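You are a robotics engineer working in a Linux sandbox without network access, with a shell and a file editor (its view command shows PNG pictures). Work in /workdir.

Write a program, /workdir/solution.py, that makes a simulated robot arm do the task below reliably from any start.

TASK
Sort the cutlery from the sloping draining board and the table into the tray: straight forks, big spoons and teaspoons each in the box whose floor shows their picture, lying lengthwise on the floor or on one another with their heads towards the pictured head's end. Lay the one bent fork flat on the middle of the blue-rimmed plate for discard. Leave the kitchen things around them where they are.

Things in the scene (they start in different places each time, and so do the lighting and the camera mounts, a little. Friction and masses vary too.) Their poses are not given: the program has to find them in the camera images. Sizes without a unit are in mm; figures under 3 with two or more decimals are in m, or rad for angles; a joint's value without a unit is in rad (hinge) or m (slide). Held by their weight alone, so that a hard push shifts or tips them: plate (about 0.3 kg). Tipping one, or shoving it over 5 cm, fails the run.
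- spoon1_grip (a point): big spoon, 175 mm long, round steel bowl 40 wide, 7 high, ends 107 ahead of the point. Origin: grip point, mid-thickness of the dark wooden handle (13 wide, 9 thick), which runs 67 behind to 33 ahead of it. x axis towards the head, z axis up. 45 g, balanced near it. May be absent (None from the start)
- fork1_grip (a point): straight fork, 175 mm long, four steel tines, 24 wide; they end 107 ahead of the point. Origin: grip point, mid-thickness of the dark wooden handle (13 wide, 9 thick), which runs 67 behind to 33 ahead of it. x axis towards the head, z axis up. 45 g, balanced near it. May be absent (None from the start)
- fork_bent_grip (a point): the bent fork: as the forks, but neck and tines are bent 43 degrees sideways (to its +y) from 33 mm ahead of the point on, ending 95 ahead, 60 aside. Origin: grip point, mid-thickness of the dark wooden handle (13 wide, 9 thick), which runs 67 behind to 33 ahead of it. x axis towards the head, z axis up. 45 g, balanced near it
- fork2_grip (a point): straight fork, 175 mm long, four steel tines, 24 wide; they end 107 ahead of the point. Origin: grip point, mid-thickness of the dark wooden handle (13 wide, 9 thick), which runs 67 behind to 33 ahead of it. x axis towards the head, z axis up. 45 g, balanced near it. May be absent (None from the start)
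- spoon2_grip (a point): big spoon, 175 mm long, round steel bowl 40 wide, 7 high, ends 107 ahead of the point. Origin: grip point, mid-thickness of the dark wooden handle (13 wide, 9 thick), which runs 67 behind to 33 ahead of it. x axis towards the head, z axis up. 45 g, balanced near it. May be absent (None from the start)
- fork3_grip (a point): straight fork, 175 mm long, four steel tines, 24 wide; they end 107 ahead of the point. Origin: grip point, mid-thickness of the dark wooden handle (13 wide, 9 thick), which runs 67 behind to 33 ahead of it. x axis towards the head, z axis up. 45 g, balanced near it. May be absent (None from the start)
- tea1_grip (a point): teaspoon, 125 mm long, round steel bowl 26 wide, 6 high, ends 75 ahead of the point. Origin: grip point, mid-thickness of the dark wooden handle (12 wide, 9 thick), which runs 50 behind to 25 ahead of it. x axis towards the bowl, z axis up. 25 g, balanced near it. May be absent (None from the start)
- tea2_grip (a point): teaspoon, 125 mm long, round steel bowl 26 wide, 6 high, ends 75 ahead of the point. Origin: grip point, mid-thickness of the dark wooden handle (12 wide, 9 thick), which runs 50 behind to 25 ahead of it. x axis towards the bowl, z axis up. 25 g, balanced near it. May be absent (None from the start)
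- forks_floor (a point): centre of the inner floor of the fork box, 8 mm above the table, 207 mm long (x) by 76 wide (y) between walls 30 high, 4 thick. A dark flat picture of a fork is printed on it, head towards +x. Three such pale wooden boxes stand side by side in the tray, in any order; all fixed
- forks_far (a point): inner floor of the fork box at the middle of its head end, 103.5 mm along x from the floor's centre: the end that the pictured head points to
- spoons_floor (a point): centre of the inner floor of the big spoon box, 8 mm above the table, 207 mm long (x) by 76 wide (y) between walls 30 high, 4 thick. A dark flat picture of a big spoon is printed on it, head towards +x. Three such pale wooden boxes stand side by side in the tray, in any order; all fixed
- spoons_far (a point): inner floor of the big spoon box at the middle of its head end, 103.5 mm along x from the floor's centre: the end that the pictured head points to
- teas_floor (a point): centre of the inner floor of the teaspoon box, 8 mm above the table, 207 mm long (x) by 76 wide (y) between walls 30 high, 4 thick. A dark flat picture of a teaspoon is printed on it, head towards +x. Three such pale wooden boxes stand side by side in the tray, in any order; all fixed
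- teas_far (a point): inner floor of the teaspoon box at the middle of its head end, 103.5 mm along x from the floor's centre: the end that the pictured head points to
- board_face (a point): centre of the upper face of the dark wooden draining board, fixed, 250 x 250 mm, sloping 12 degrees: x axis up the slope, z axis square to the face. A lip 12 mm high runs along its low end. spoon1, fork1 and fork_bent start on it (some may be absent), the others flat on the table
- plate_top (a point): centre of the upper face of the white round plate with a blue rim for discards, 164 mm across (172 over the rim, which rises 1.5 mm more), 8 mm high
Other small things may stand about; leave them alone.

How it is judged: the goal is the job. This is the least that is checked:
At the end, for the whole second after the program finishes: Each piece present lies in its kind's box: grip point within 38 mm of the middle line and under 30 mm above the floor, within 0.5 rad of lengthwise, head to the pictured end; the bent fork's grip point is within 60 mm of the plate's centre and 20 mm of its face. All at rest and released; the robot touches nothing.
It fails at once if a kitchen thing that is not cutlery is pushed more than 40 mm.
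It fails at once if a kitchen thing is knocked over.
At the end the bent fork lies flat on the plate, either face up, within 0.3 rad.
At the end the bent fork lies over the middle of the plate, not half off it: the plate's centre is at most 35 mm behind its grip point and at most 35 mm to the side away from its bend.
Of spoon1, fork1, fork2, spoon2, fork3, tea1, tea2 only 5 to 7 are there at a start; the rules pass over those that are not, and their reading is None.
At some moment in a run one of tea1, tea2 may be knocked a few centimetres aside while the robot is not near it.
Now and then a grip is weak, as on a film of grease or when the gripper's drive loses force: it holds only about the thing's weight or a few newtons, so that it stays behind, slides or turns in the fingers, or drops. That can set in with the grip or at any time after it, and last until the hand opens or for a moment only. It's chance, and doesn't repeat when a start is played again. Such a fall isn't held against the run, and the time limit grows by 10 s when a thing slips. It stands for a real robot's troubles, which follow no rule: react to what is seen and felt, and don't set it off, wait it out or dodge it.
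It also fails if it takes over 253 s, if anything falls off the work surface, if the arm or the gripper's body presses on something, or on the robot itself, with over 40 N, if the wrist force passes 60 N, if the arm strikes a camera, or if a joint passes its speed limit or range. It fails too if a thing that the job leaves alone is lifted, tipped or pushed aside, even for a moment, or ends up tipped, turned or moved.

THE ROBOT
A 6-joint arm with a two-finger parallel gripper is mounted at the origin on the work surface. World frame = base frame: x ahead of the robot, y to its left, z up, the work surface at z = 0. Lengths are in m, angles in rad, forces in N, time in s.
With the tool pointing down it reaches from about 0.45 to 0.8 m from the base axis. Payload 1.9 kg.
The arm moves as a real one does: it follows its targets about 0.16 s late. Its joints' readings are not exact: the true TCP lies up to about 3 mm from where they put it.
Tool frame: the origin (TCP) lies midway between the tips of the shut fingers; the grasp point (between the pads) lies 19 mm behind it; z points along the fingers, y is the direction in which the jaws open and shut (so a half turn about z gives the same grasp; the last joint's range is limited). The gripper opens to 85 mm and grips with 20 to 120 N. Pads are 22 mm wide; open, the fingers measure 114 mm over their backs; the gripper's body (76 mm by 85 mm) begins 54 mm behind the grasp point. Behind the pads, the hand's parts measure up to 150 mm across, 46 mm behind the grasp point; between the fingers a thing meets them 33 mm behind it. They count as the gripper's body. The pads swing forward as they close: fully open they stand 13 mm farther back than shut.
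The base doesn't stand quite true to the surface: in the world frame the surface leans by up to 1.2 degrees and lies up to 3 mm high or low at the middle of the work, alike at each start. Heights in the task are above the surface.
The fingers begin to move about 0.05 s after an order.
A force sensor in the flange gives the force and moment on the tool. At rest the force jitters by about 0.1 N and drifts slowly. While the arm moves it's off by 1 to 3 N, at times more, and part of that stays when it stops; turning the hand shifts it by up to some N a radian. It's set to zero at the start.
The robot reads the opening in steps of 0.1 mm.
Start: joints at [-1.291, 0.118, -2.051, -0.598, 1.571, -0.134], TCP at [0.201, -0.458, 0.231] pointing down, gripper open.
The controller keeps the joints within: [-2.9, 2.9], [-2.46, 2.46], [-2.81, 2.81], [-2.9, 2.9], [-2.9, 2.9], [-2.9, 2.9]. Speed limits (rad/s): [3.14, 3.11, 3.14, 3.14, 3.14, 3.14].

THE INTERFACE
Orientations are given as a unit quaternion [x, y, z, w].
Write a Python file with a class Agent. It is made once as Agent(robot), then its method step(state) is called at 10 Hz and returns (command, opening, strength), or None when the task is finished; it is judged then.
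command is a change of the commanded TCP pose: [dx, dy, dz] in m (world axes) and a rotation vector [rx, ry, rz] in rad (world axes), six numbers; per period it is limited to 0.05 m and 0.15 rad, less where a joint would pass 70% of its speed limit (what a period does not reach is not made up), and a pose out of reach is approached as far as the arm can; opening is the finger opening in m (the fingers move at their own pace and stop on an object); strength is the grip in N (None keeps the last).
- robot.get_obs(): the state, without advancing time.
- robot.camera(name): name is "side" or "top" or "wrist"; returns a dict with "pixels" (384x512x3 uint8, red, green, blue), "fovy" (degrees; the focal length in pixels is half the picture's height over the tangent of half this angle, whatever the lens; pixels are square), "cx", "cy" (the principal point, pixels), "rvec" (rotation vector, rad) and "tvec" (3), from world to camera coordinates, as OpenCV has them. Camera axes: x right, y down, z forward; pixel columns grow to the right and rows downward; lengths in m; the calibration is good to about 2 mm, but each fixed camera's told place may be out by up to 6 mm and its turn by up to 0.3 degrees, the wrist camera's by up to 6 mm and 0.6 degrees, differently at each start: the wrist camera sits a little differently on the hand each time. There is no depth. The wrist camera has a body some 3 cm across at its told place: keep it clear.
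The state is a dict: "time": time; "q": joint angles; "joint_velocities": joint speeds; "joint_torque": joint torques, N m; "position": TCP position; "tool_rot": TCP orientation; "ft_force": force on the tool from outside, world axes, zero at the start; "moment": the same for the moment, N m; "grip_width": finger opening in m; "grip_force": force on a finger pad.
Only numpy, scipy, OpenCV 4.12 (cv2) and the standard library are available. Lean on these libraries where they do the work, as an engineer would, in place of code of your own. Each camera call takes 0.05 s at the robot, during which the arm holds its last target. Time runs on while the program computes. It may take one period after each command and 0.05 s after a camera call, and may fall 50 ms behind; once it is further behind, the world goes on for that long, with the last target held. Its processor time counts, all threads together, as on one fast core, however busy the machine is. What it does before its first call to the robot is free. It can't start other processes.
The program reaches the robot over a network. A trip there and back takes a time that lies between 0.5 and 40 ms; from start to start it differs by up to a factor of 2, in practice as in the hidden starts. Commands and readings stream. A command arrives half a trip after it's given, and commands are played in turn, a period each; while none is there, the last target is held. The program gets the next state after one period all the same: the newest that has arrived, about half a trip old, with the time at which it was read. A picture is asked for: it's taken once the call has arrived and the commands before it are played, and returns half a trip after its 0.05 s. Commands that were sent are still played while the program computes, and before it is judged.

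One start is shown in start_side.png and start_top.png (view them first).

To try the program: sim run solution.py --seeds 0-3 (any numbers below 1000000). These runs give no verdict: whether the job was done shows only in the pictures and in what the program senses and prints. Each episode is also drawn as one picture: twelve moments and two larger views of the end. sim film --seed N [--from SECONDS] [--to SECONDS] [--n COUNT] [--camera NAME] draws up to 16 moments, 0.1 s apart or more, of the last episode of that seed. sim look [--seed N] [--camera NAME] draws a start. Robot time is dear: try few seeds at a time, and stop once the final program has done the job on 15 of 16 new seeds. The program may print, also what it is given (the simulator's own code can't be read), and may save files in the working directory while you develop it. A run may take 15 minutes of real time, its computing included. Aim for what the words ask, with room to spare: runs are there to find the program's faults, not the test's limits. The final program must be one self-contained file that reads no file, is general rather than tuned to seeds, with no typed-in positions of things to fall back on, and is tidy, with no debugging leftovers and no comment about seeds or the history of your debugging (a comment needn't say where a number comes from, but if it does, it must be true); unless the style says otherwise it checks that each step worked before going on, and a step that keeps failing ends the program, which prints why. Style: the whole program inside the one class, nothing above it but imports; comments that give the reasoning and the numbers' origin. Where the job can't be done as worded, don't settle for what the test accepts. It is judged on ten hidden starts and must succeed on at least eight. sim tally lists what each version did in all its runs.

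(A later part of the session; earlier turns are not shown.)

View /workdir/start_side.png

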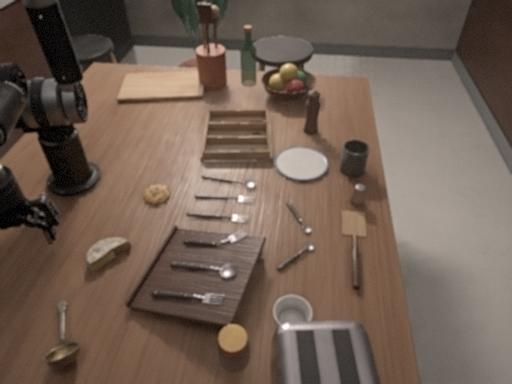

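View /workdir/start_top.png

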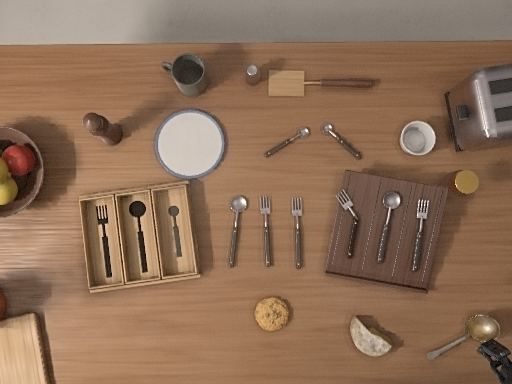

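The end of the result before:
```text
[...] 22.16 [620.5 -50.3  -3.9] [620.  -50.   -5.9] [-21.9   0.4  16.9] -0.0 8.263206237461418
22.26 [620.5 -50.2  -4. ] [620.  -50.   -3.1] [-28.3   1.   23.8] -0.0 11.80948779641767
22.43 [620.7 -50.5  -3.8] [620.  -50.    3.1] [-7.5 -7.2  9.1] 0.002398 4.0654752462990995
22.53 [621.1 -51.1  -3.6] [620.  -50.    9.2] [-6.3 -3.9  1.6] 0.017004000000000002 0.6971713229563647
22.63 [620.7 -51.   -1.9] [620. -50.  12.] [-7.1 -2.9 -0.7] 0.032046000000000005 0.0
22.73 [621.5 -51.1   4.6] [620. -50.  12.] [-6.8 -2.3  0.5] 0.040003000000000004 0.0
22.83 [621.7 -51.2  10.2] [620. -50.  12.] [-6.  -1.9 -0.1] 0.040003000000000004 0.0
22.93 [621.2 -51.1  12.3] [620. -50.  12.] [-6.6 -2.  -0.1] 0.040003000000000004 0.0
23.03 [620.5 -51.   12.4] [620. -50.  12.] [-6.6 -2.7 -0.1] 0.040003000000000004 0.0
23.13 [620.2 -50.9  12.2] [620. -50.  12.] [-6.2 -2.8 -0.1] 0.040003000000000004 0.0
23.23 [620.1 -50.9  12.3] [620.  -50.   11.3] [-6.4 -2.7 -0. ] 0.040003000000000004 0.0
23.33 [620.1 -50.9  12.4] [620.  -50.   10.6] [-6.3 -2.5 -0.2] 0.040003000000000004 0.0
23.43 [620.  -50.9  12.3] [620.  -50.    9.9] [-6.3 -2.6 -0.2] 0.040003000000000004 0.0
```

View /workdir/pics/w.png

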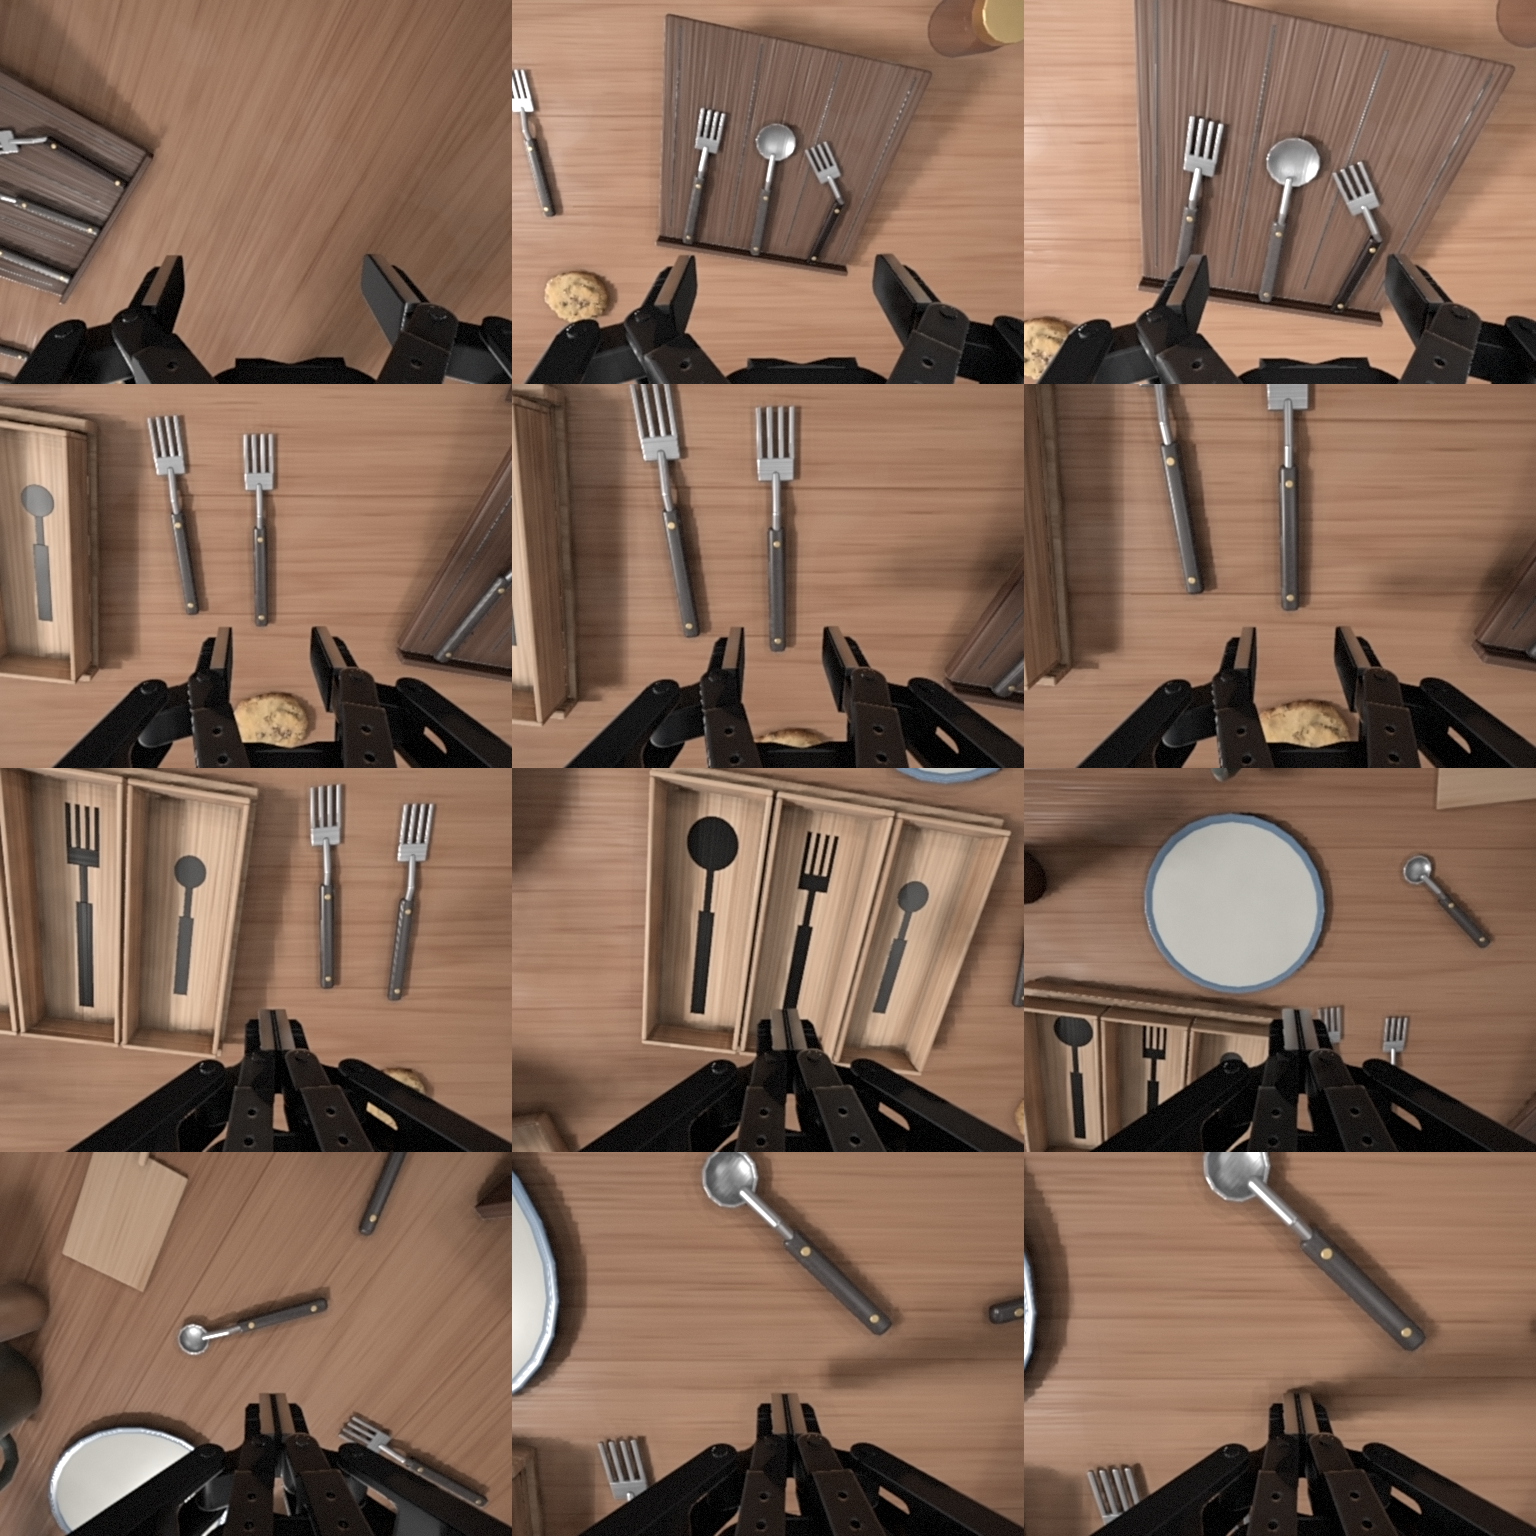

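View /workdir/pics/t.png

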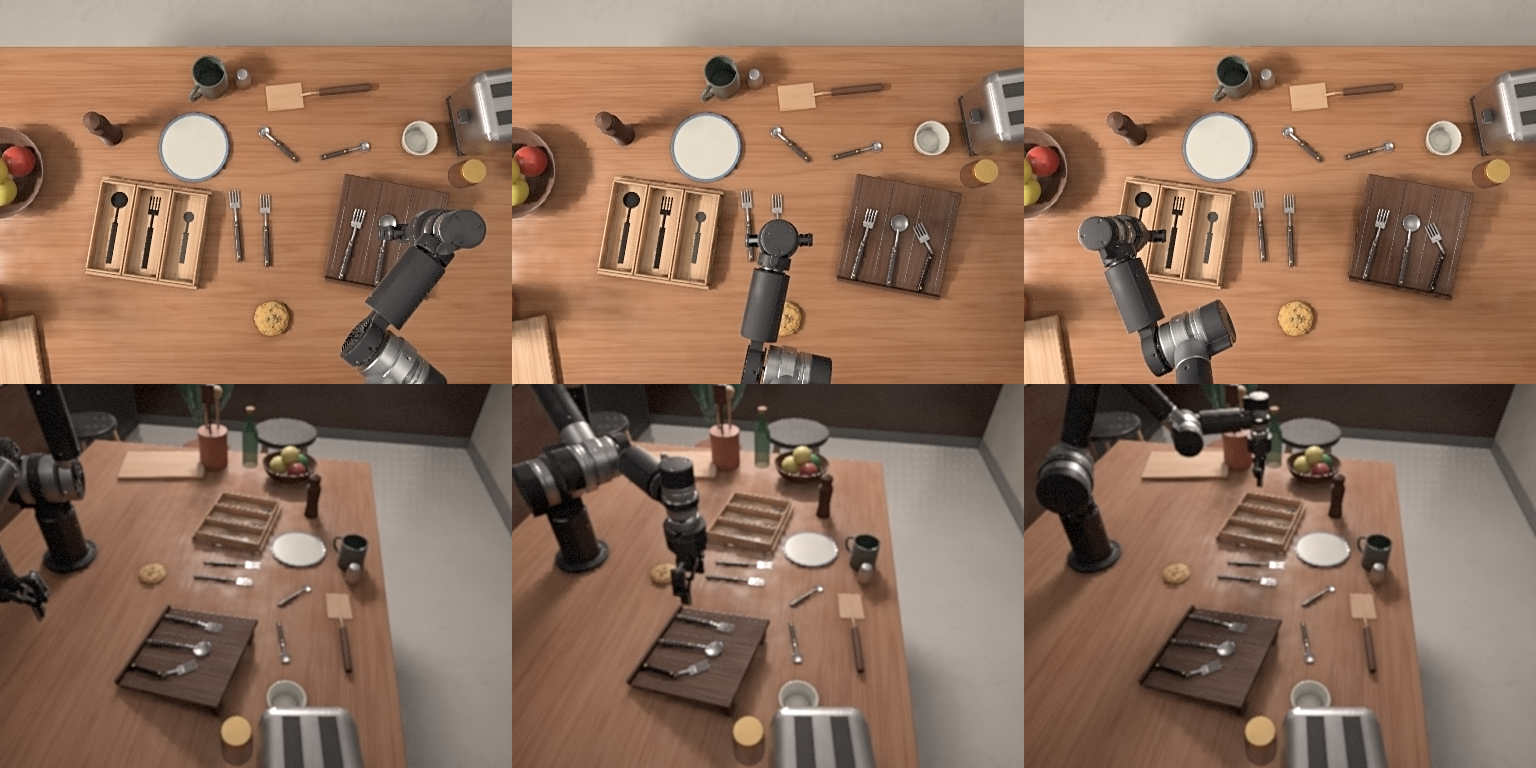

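```bash
cd /workdir; cat > v2.py <<'E'
import pickle,cv2,numpy as np
from scipy.spatial.transform import Rotation as R
log,pics=pickle.load(open('d/p1_1.pkl','rb'))
for p in pics:
    c=p['wrist'];st=p['st'];Rc=R.from_rotvec(c['rvec']).as_matrix();Rt=R.from_quat(st['tool_rot']).as_matrix()
    print((Rt.T@(-Rc.T@c['tvec']-st['position'])*1000).round(2),R.from_matrix(Rt.T@Rc.T).as_rotvec().round(4))
rows=[]
for s in (1+1,6,12,17):
    im=cv2.imread(f'pics/look_{s}.png')[100:310,70:470]
    f=im.astype(np.float32); b=(f[...,0]-f[...,2])/(f.sum(2)+15)
    g=np.clip((b+0.3)*800,0,255).astype(np.uint8)
    rows.append(cv2.resize(np.hstack([im,cv2.cvtColor(g,8)]),None,fx=2,fy=2,interpolation=cv2.INTER_CUBIC))
cv2.imwrite('pics/t.png',np.vstack(rows))
rows=[]
for i in (2,4):
    im=pics[i]['wrist']['pixels'][:,:,::-1]; f=im.astype(np.float32); b=(f[...,0]-f[...,2])/(f.sum(2)+15)
    y=np.clip((f[...,1]-f[...,0])*3,0,255).astype(np.uint8)
    rows.append(np.hstack([im,cv2.cvtColor(np.clip((b+0.3)*800,0,255).astype(np.uint8),8),cv2.cvtColor(y,8)]))
rows.append(np.hstack([cv2.resize(pics[i]['wrist']['pixels'][215:311,a:a+128,::-1],None,fx=4,fy=4,interpolation=cv2.INTER_CUBIC) for i,a in ((0,110),(4,210),(8,210))]))
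cv2.imwrite('pics/w.png',np.vstack(rows))
E
python3 v2.py
```

View /workdir/pics/t.png

View /workdir/pics/w.png

```text
[  81.36   -8.8  -141.88] [-0.2493 -0.2491  1.556 ]
[  81.17   -8.64 -141.95] [-0.2499 -0.2489  1.5565]
[  81.4    -8.77 -142.1 ] [-0.2493 -0.2488  1.556 ]
[  81.37   -8.67 -141.89] [-0.2493 -0.2491  1.5561]
[  81.44   -9.15 -142.25] [-0.249  -0.2485  1.5555]
[  81.44   -8.82 -141.94] [-0.2491 -0.249   1.5559]
[  81.33   -8.69 -141.78] [-0.2494 -0.2492  1.556 ]
[  81.39   -8.56 -142.02] [-0.2491 -0.249   1.5562]
[  81.34   -8.79 -141.91] [-0.2493 -0.249   1.556 ]
[  81.31   -8.84 -141.9 ] [-0.2494 -0.2491  1.5558]
[  81.42   -8.78 -141.99] [-0.2491 -0.2489  1.5562]
[  81.36   -8.84 -141.89] [-0.2493 -0.2491  1.5559]
[  81.38   -8.81 -141.92] [-0.2493 -0.249   1.5559]
```

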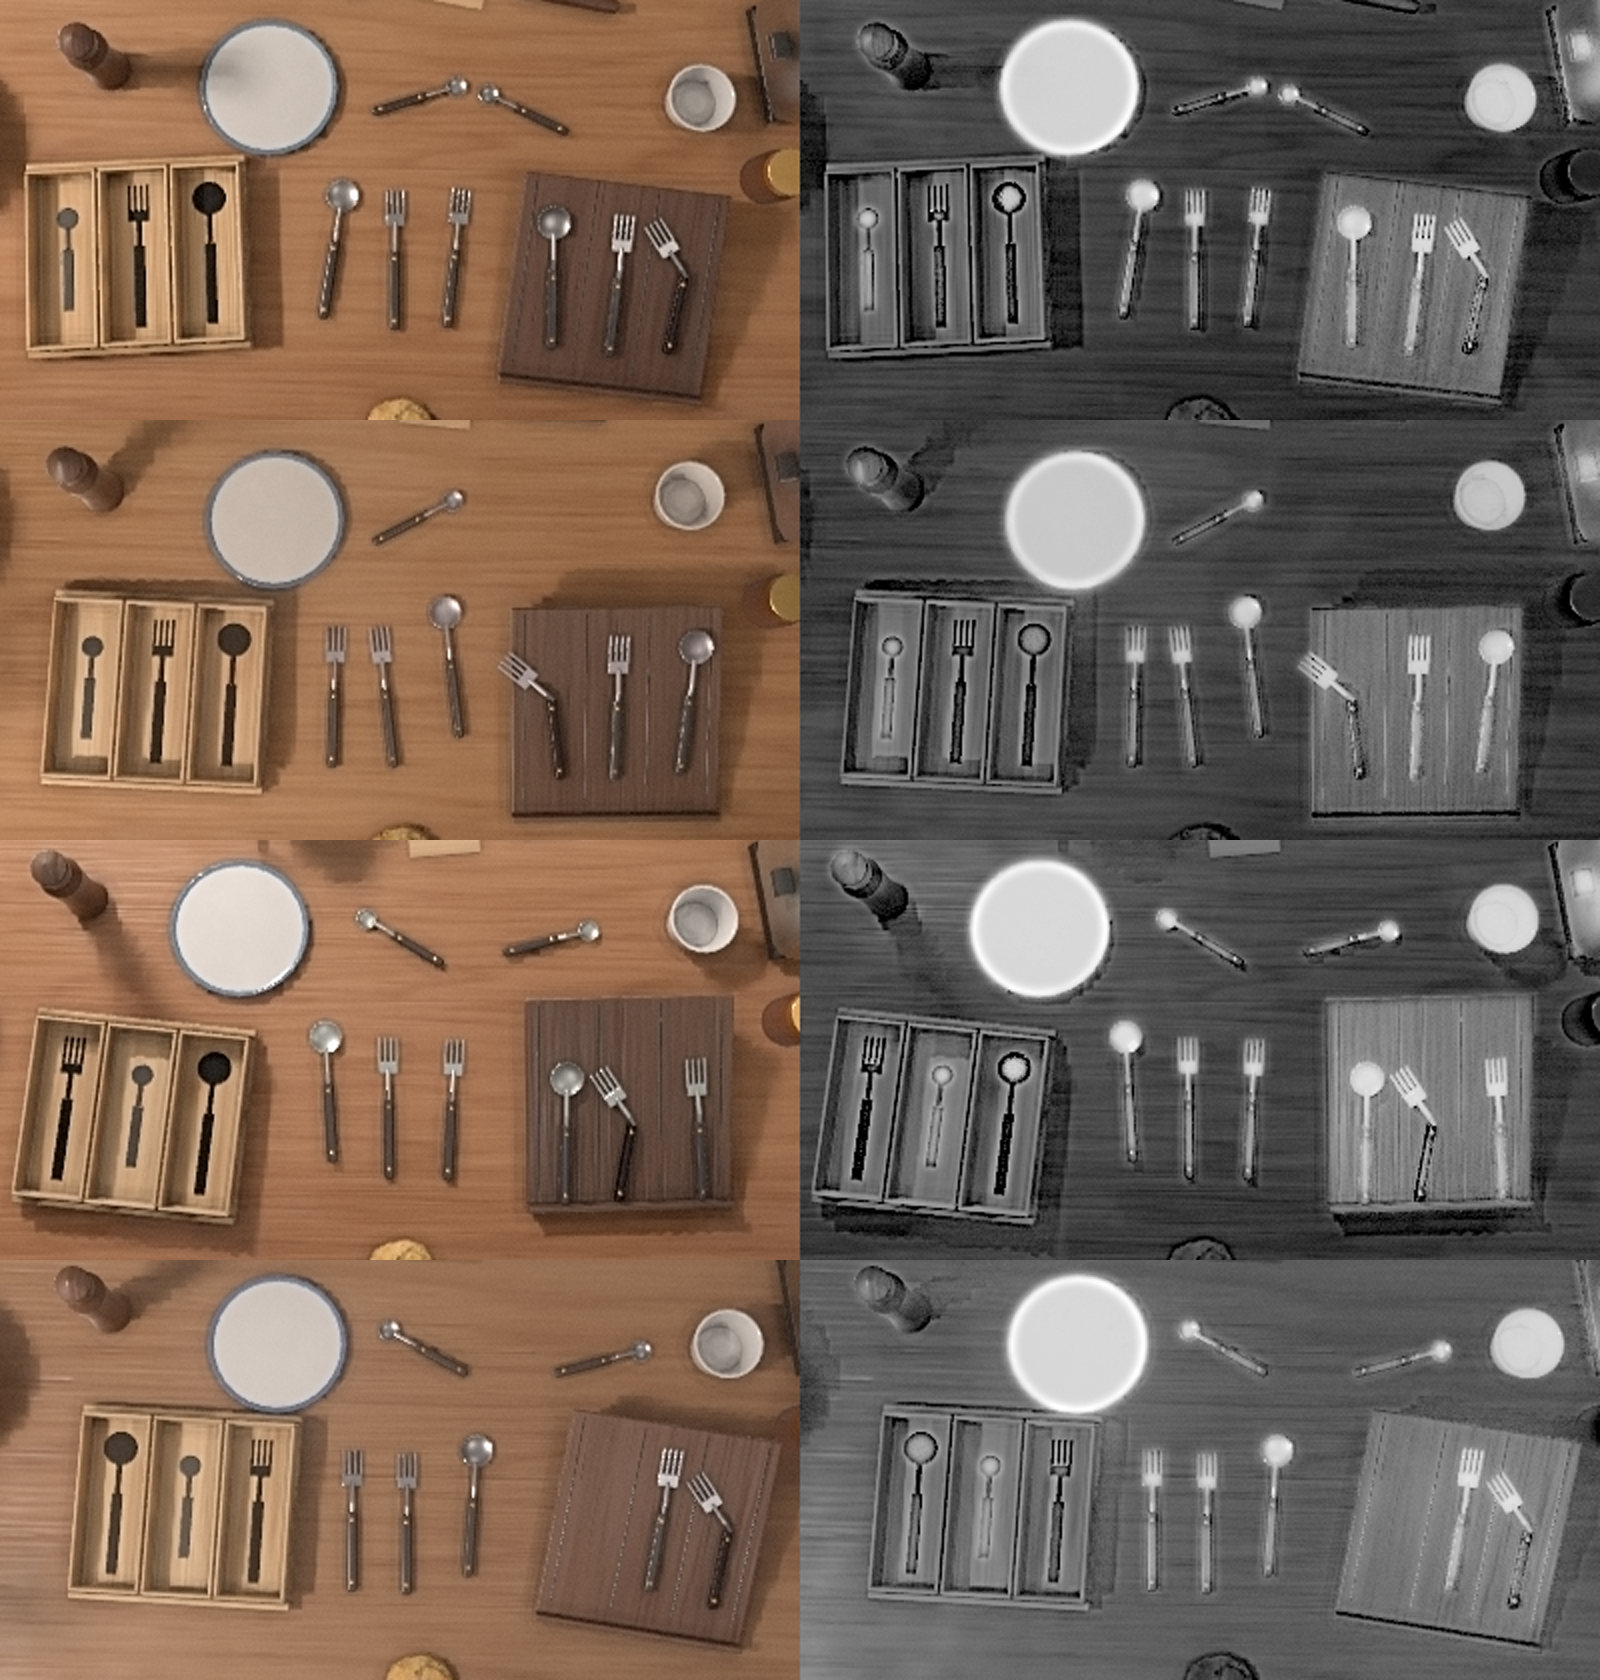

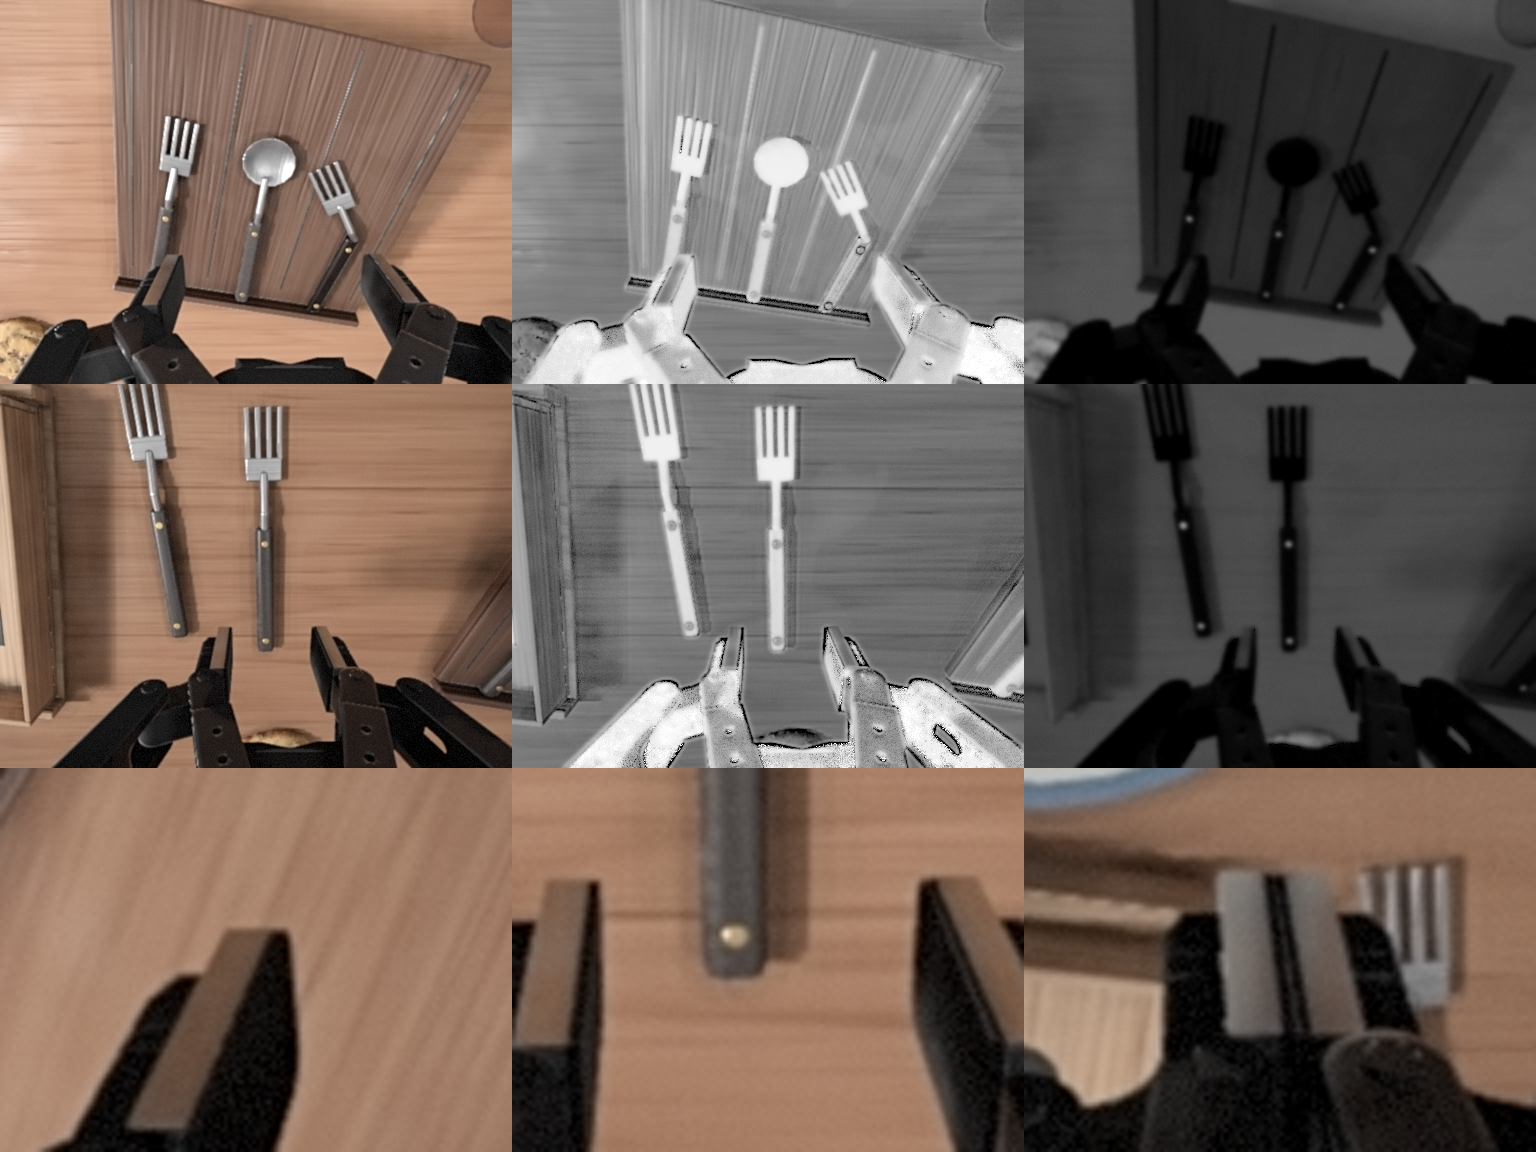

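```bash
cd /workdir; cat > v3.py <<'E'
import pickle,cv2,numpy as np
from scipy.spatial.transform import Rotation as R
from scipy.optimize import least_squares
log,pics=pickle.load(open('d/p1_1.pkl','rb'))
def riv(px):
    f=px.astype(np.float32); y=(f[...,0]+f[...,1])/2-f[...,2]; y=f[...,1]-f[...,2]
    y=cv2.GaussianBlur(y,(0,0),1.0)
    th=cv2.morphologyEx(y,cv2.MORPH_TOPHAT,cv2.getStructuringElement(cv2.MORPH_ELLIPSE,(11,11)))
    d=cv2.GaussianBlur(y,(0,0),1.2)-cv2.GaussianBlur(y,(0,0),3)
    m=(d==cv2.dilate(d,np.ones((7,7))))&(d>4)
    out=[]
    for r,c in zip(*np.nonzero(m)):
        if 3<r<380 and 3<c<508:
            w=np.clip(d[r-3:r+4,c-3:c+4]-d[r,c]*.4,0,None); g=np.arange(-3,4)
            out.append((c+w.sum(0)@g/w.sum(),r+w.sum(1)@g/w.sum(),d[r,c]))
    return np.array(out).reshape(-1,3)
F=192/np.tan(np.radians(pics[0]['wrist']['fovy']/2))
def cam(c): Rc=R.from_rotvec(c['rvec']).as_matrix(); return Rc,-Rc.T@c['tvec']
ims=[]
for i,p in enumerate(pics[:12]):
    c=p['wrist']; r=riv(c['pixels']); im=c['pixels'][:,:,::-1].copy(); Rc,o=cam(c)
    for u,v,s in r:
        cv2.circle(im,(int(u),int(v)),7,(0,255,0)); cv2.putText(im,f'{s:.0f}',(int(u)+8,int(v)),0,.4,(255,0,0))
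        d=Rc.T@[(u-c['cx'])/F,(v-c['cy'])/F,1]; P=o+d*(0.005-o[2])/d[2]
        if s>6 and len(r)<40: print(i,round(u,2),round(v,2),round(s),P.round(4))
    ims.append(im)
cv2.imwrite('pics/w.png',np.vstack([np.hstack(ims[i*3:i*3+3]) for i in range(4)]))
E
python3 v3.py
```

View /workdir/pics/w.png

```text
0 53.11 145.89 9 [ 0.4348 -0.3707  0.005 ]
0 116.99 182.66 9 [ 0.3512 -0.3566  0.005 ]
0 23.51 204.88 7 [ 0.4532 -0.279   0.005 ]
0 89.58 229.72 8 [ 0.3664 -0.2787  0.005 ]
1 185.72 185.8 7 [ 0.4375 -0.2212  0.005 ]
1 33.42 208.65 7 [ 0.4074 -0.0278  0.005 ]
1 324.51 210.63 6 [ 0.4045 -0.3939  0.005 ]
2 164.97 218.53 10 [ 0.4338 -0.2193  0.005 ]
2 254.09 233.87 9 [ 0.4176 -0.3043  0.005 ]
2 347.9 249.71 10 [ 0.4003 -0.3971  0.005 ]
2 241.85 294.14 6 [ 0.3483 -0.2918  0.005 ]
2 315.85 305.47 8 [ 0.3341 -0.3697  0.005 ]
2 30.59 346.99 7 [ 0.2788 -0.0565  0.005 ]
3 177.55 140.82 10 [0.4977 0.0432 0.005 ]
3 259.76 155.31 8 [ 0.4848 -0.0289  0.005 ]
3 500.52 206.17 7 [ 0.4364 -0.2551  0.005 ]
3 190.23 220.82 8 [0.4214 0.0369 0.005 ]
3 260.94 233.0 7 [ 0.4086 -0.0307  0.005 ]
3 244.98 354.41 6 [ 0.2585 -0.0142  0.005 ]
4 158.99 141.14 13 [0.4978 0.0429 0.005 ]
4 264.24 159.8 11 [ 0.4849 -0.0292  0.005 ]
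4 176.7 241.61 10 [0.4212 0.0365 0.005 ]
4 265.18 256.44 9 [ 0.4086 -0.0311  0.005 ]
4 498.75 303.71 6 [ 0.365 -0.223  0.005]
4 254.06 355.1 7 [ 0.311  -0.0229  0.005 ]
4 267.17 355.8 6 [ 0.3102 -0.0344  0.005 ]
5 145.98 76.95 14 [0.4983 0.0429 0.005 ]
5 264.52 99.54 12 [ 0.4852 -0.0294  0.005 ]
5 167.41 195.86 12 [0.4217 0.0363 0.005 ]
5 265.71 213.4 11 [ 0.4087 -0.0313  0.005 ]
5 244.53 353.91 8 [ 0.2832 -0.0156  0.005 ]
6 327.09 128.55 10 [0.498  0.0427 0.005 ]
6 407.46 143.39 8 [ 0.4851 -0.0287  0.005 ]
6 327.61 210.28 7 [0.422  0.0364 0.005 ]
6 396.6 222.64 7 [ 0.4092 -0.0304  0.005 ]
6 370.21 339.35 10 [ 0.2694 -0.0221  0.005 ]
6 386.94 351.07 8 [ 0.253  -0.0428  0.005 ]
6 392.78 356.66 8 [ 0.245  -0.0504  0.005 ]
8 426.79 136.94 6 [ 0.6966 -0.0613  0.005 ]
9 372.39 65.76 10 [ 0.6663 -0.1739  0.005 ]
9 313.26 155.95 9 [ 0.6629 -0.0973  0.005 ]
9 250.86 172.74 10 [ 0.6969 -0.0591  0.005 ]
10 293.1 99.04 12 [ 0.6966 -0.0624  0.005 ]
10 506.05 159.81 8 [ 0.6658 -0.1761  0.005 ]
10 362.0 166.38 13 [ 0.6623 -0.1004  0.005 ]
11 302.03 101.22 11 [ 0.6966 -0.0626  0.005 ]
11 381.91 180.03 12 [ 0.6622 -0.1006  0.005 ]
```

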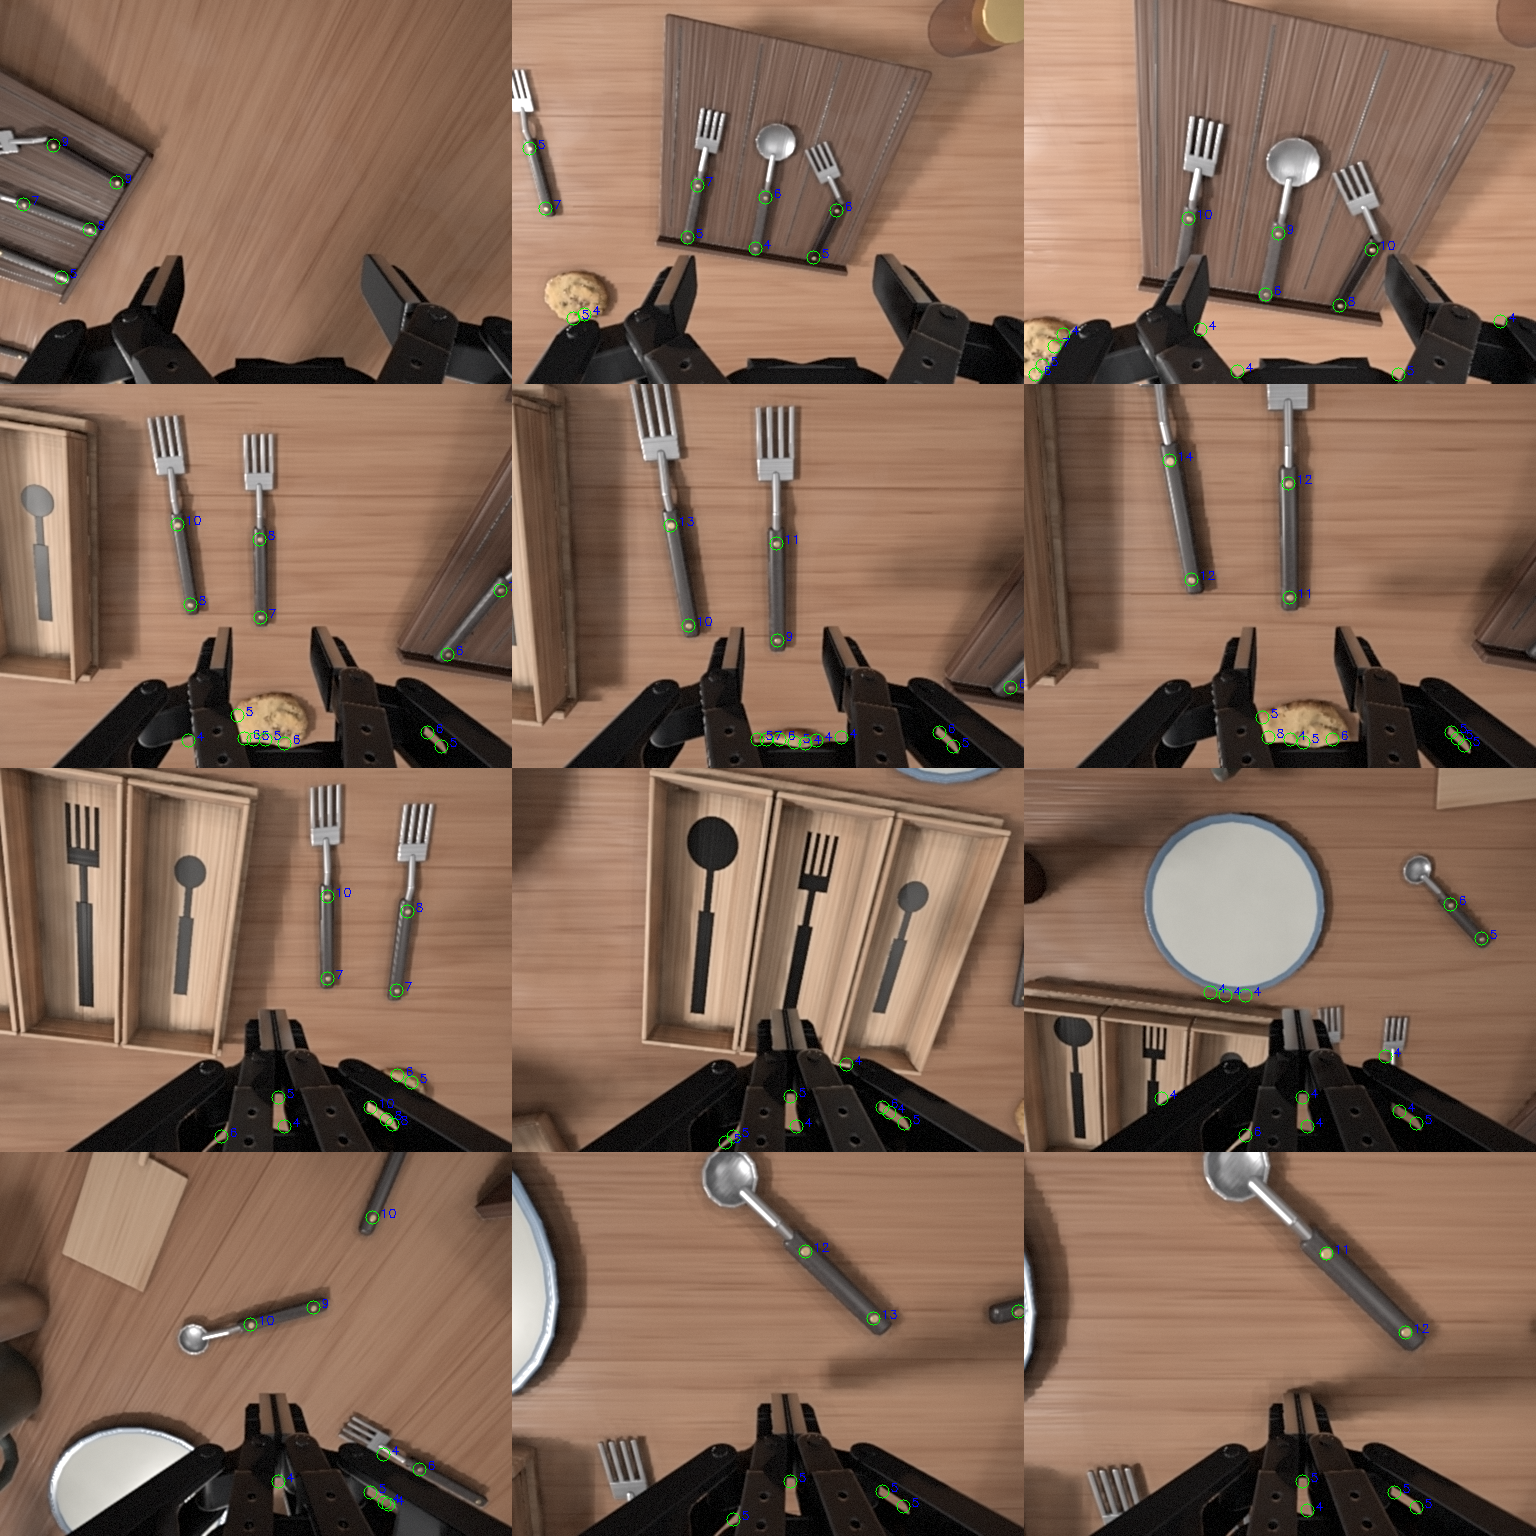

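```bash
cd /workdir; cat > v4.py <<'E'
exec(open('v3.py').read().split('ims=[]')[0])
from scipy.optimize import minimize
def samp(img,uv): return cv2.remap(img,uv.astype(np.float32).reshape(1,-1,2),None,cv2.INTER_LINEAR,borderMode=cv2.BORDER_REPLICATE)[0]
def proj(c,Rc,o,P):
    q=(P-o)@Rc.T; return q[...,:2]/q[...,2:]*F+[c['cx'],c['cy']]
for i,back in ((0,.013),(1,.013),(2,.013),(3,.0025),(4,.0025),(5,.0025)):
    p=pics[i];c=p['wrist'];st=p['st'];Rc,o=cam(c);Rt=R.from_quat(st['tool_rot']).as_matrix()
    Rc=Rc@Rt;o=Rt.T@(o-st['position']);w=st['grip_width']/2
    g=np.log(c['pixels'].astype(np.float32).mean(2)+10)
    e=0.0008;ins=[];out=[]
    for s in(-1,1):
        for x in np.linspace(-.009,.009,8): ins.append([x,s*w,-back-e]);out.append([x,s*w,-back+e])
        for z in np.linspace(.002,.02,8): ins.append([-.011+e,s*w,-back-z]);out.append([-.011-e,s*w,-back-z])
    ins=np.array(ins);out=np.array(out)
    f=lambda d:-(samp(g,proj(c,Rc,o+d/1e3,out))-samp(g,proj(c,Rc,o+d/1e3,ins))).mean()
    G=np.mgrid[-8:8.1:1,-8:8.1:1,-8:8.1:1].reshape(3,-1).T
    d=G[np.argmin([f(x) for x in G])]
    r=minimize(f,d,method='Nelder-Mead',options=dict(initial_simplex=d+np.r_[np.zeros((1,3)),np.eye(3)*.7]))
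    print(i,r.x.round(2),r.fun)
    if i==0:
        im=cv2.resize(c['pixels'][:,:,::-1],None,fx=4,fy=4,interpolation=cv2.INTER_CUBIC)
        for u in proj(c,Rc,o+r.x/1e3,np.r_[ins,out]): cv2.circle(im,tuple(((u+.5)*4).astype(int)),1,(0,255,0))
        cv2.imwrite('pics/t.png',im[950:1300,500:1750]); D=r.x/1e3
# triangulate
def cc(i):
    p=pics[i];Rc,o=cam(p['wrist']);return p['wrist'],Rc,o+R.from_quat(p['st']['tool_rot']).apply(D)
T={'f1':{3:(177.55,140.82),4:(158.99,141.14),5:(145.98,76.95),6:(327.09,128.55)},
'r1':{3:(190.23,220.82),4:(176.7,241.61),5:(167.41,195.86),6:(327.61,210.28)},
'f2':{3:(259.76,155.31),4:(264.24,159.8),5:(264.52,99.54),6:(407.46,143.39)},
'r2':{3:(260.94,233.0),4:(265.18,256.44),5:(265.71,213.4),6:(396.6,222.64)},
'ft':{8:(426.79,136.94),9:(250.86,172.74),10:(293.1,99.04),11:(302.03,101.22)},
'rt':{9:(313.26,155.95),10:(362.0,166.38),11:(381.91,180.03)},
'bf':{0:(53.11,145.89),1:(324.51,210.63),2:(347.9,249.71)},'br':{0:(116.99,182.66),2:(315.85,305.47)}}
X={}
for k,v in T.items():
    r=least_squares(lambda P:np.concatenate([proj(*cc(i),P)-u for i,u in v.items()]),[.5,0,0]);X[k]=r.x;print(k,(r.x*1e3).round(1),r.fun.round(1))
for a,b in(('f1','r1'),('f2','r2'),('ft','rt'),('bf','br')):print(np.linalg.norm(X[a]-X[b]))
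def ortho(i,org,ex,xs,ys,res=0.00025):
    ex=ex/np.linalg.norm(ex);ey=np.cross([0,0,1],ex);ey/=np.linalg.norm(ey)
    x,y=np.meshgrid(np.arange(*xs,res),-np.arange(*ys,res));P=org+x[...,None]*ex+y[...,None]*ey
    im=cv2.remap(pics[i]['wrist']['pixels'][:,:,::-1].copy(),proj(*cc(i),P).astype(np.float32),None,cv2.INTER_CUBIC)
    for t in np.arange(xs[0],xs[1],.01):
        u=int(round((t-xs[0])/res));cv2.line(im,(u,0),(u,8),(0,255,0));cv2.putText(im,str(int(round(t*1e3))),(u-8,20),0,.35,(0,255,0))
    return im
o=[ortho(4,X['f2']-[0,0,.002],X['f2']-X['r2'],(-.1,.11),(-.02,.02)),ortho(9,X['ft']-[0,0,.002],X['ft']-X['rt'],(-.1,.11),(-.02,.02)),ortho(2,X['bf']-[0,0,.002],X['bf']-X['br'],(-.1,.11),(-.08,.1))]
cv2.imwrite('pics/w.png',np.vstack(o))
cv2.imwrite('pics/o.png',np.hstack([ortho(i,np.array([.49,.25,.005]),np.array([1,-.145,0]),(-.15,.15),(-.15,.15),.0004) for i in (7,6)]))
E
python3 v4.py
```

View /workdir/pics/w.png

View /workdir/pics/t.png

View /workdir/pics/o.png

```text
0 [ 2.2  -0.89  2.77] -0.6108367443084717
1 [ 1.32 -1.55  3.06] -0.5072588324546814
2 [ 0.86 -1.71  5.33] -0.35287341475486755
3 [-0.07 -1.14  4.57] -0.2962362766265869
4 [-0.81 -0.87  3.93] -0.30922579765319824
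5 [-0.1  -1.02  4.74] -0.3425355851650238
f1 [500.3  43.7   3. ] [ 0.3 -0.2 -0.1 -0.3 -0.2  0.4  0.2  0. ]
r1 [423.9  37.3   2.6] [ 0.4 -0.2 -0.1 -0.3 -0.2  0.1  0.1  0.4]
f2 [487.2 -28.3   1.7] [ 0.3 -0.2 -0.1 -0.3 -0.3  0.3  0.2  0.1]
r2 [410.5 -30.2   1.3] [ 0.4 -0.2 -0.1 -0.3 -0.3  0.1  0.1  0.5]
ft [698.8 -61.3   2.4] [ 1.1 -0.   0.6 -0.8 -0.3 -0.  -0.8  0. ]
rt [665.1 -98.8   4.3] [ 0.3  0.2  0.1 -0.2 -0.1 -0.1]
bf [ 420.  -385.3   33.3] [ 0.1  0.5  0.2 -0.4  0.1  0.1]
br [ 348.4 -365.1   17.1] [ 0.   0.1  0.1 -0. ]
0.07662903989998997
0.07666713409489716
0.050456899893622155
0.07607317119015479
```

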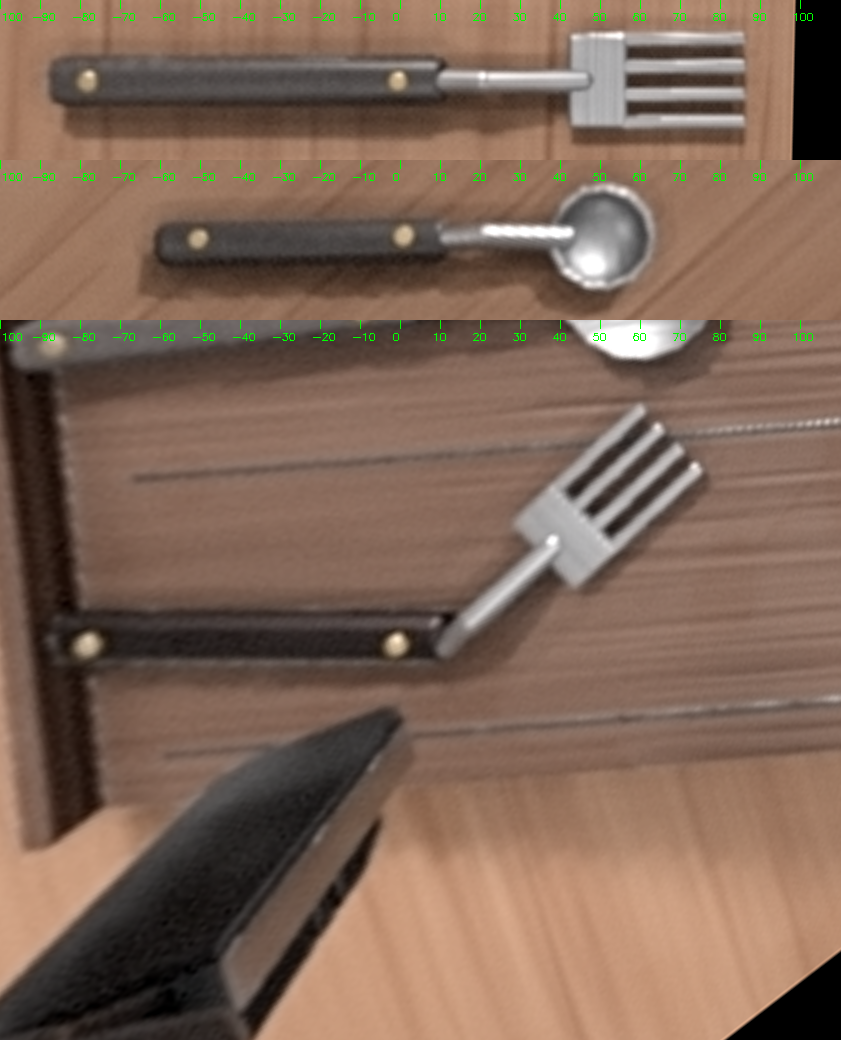

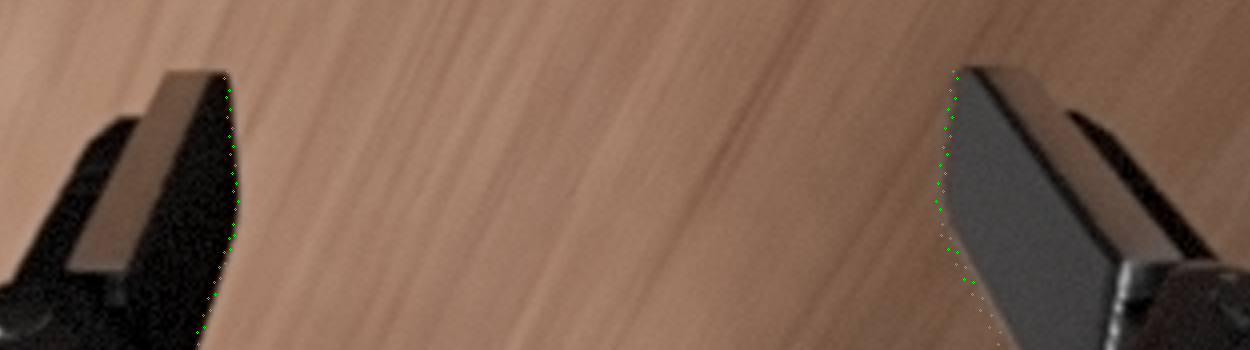

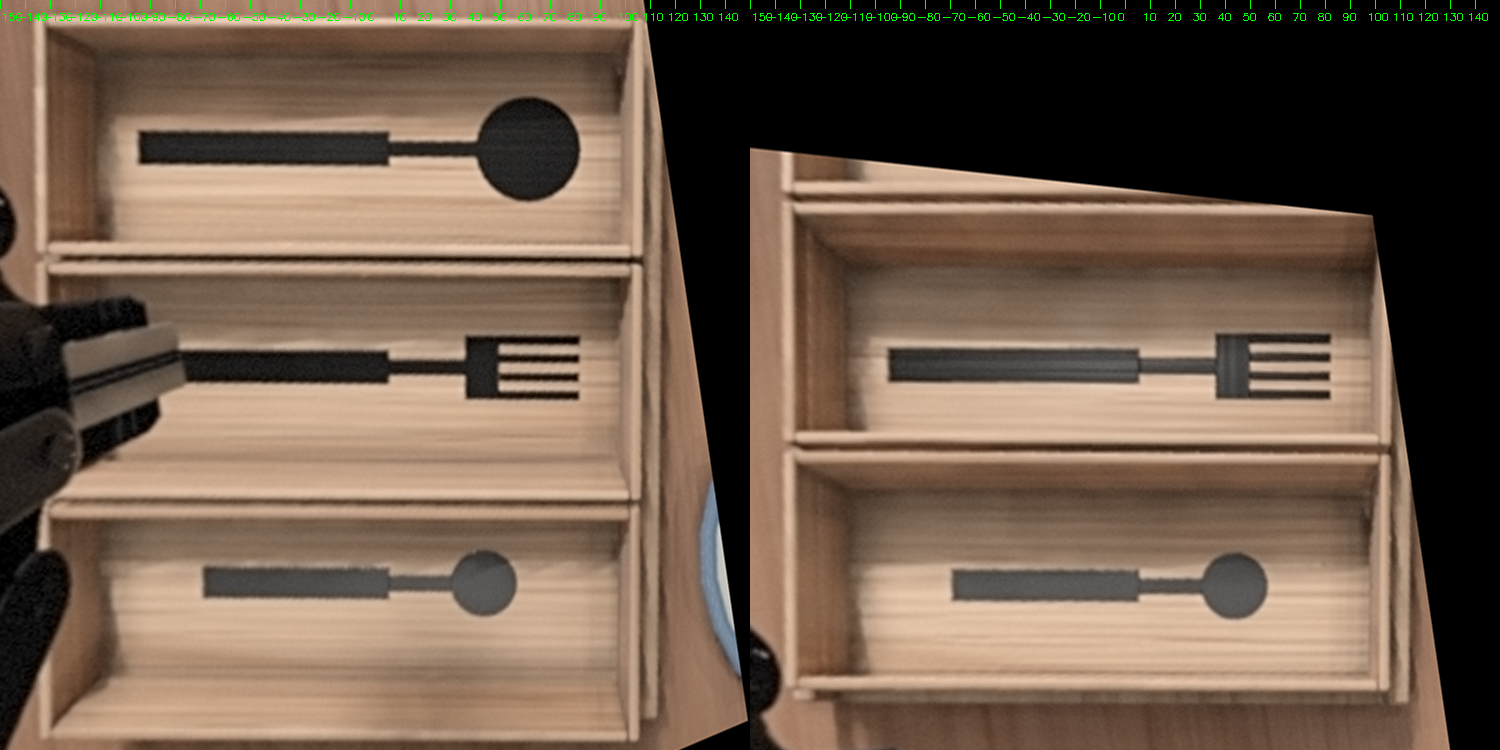

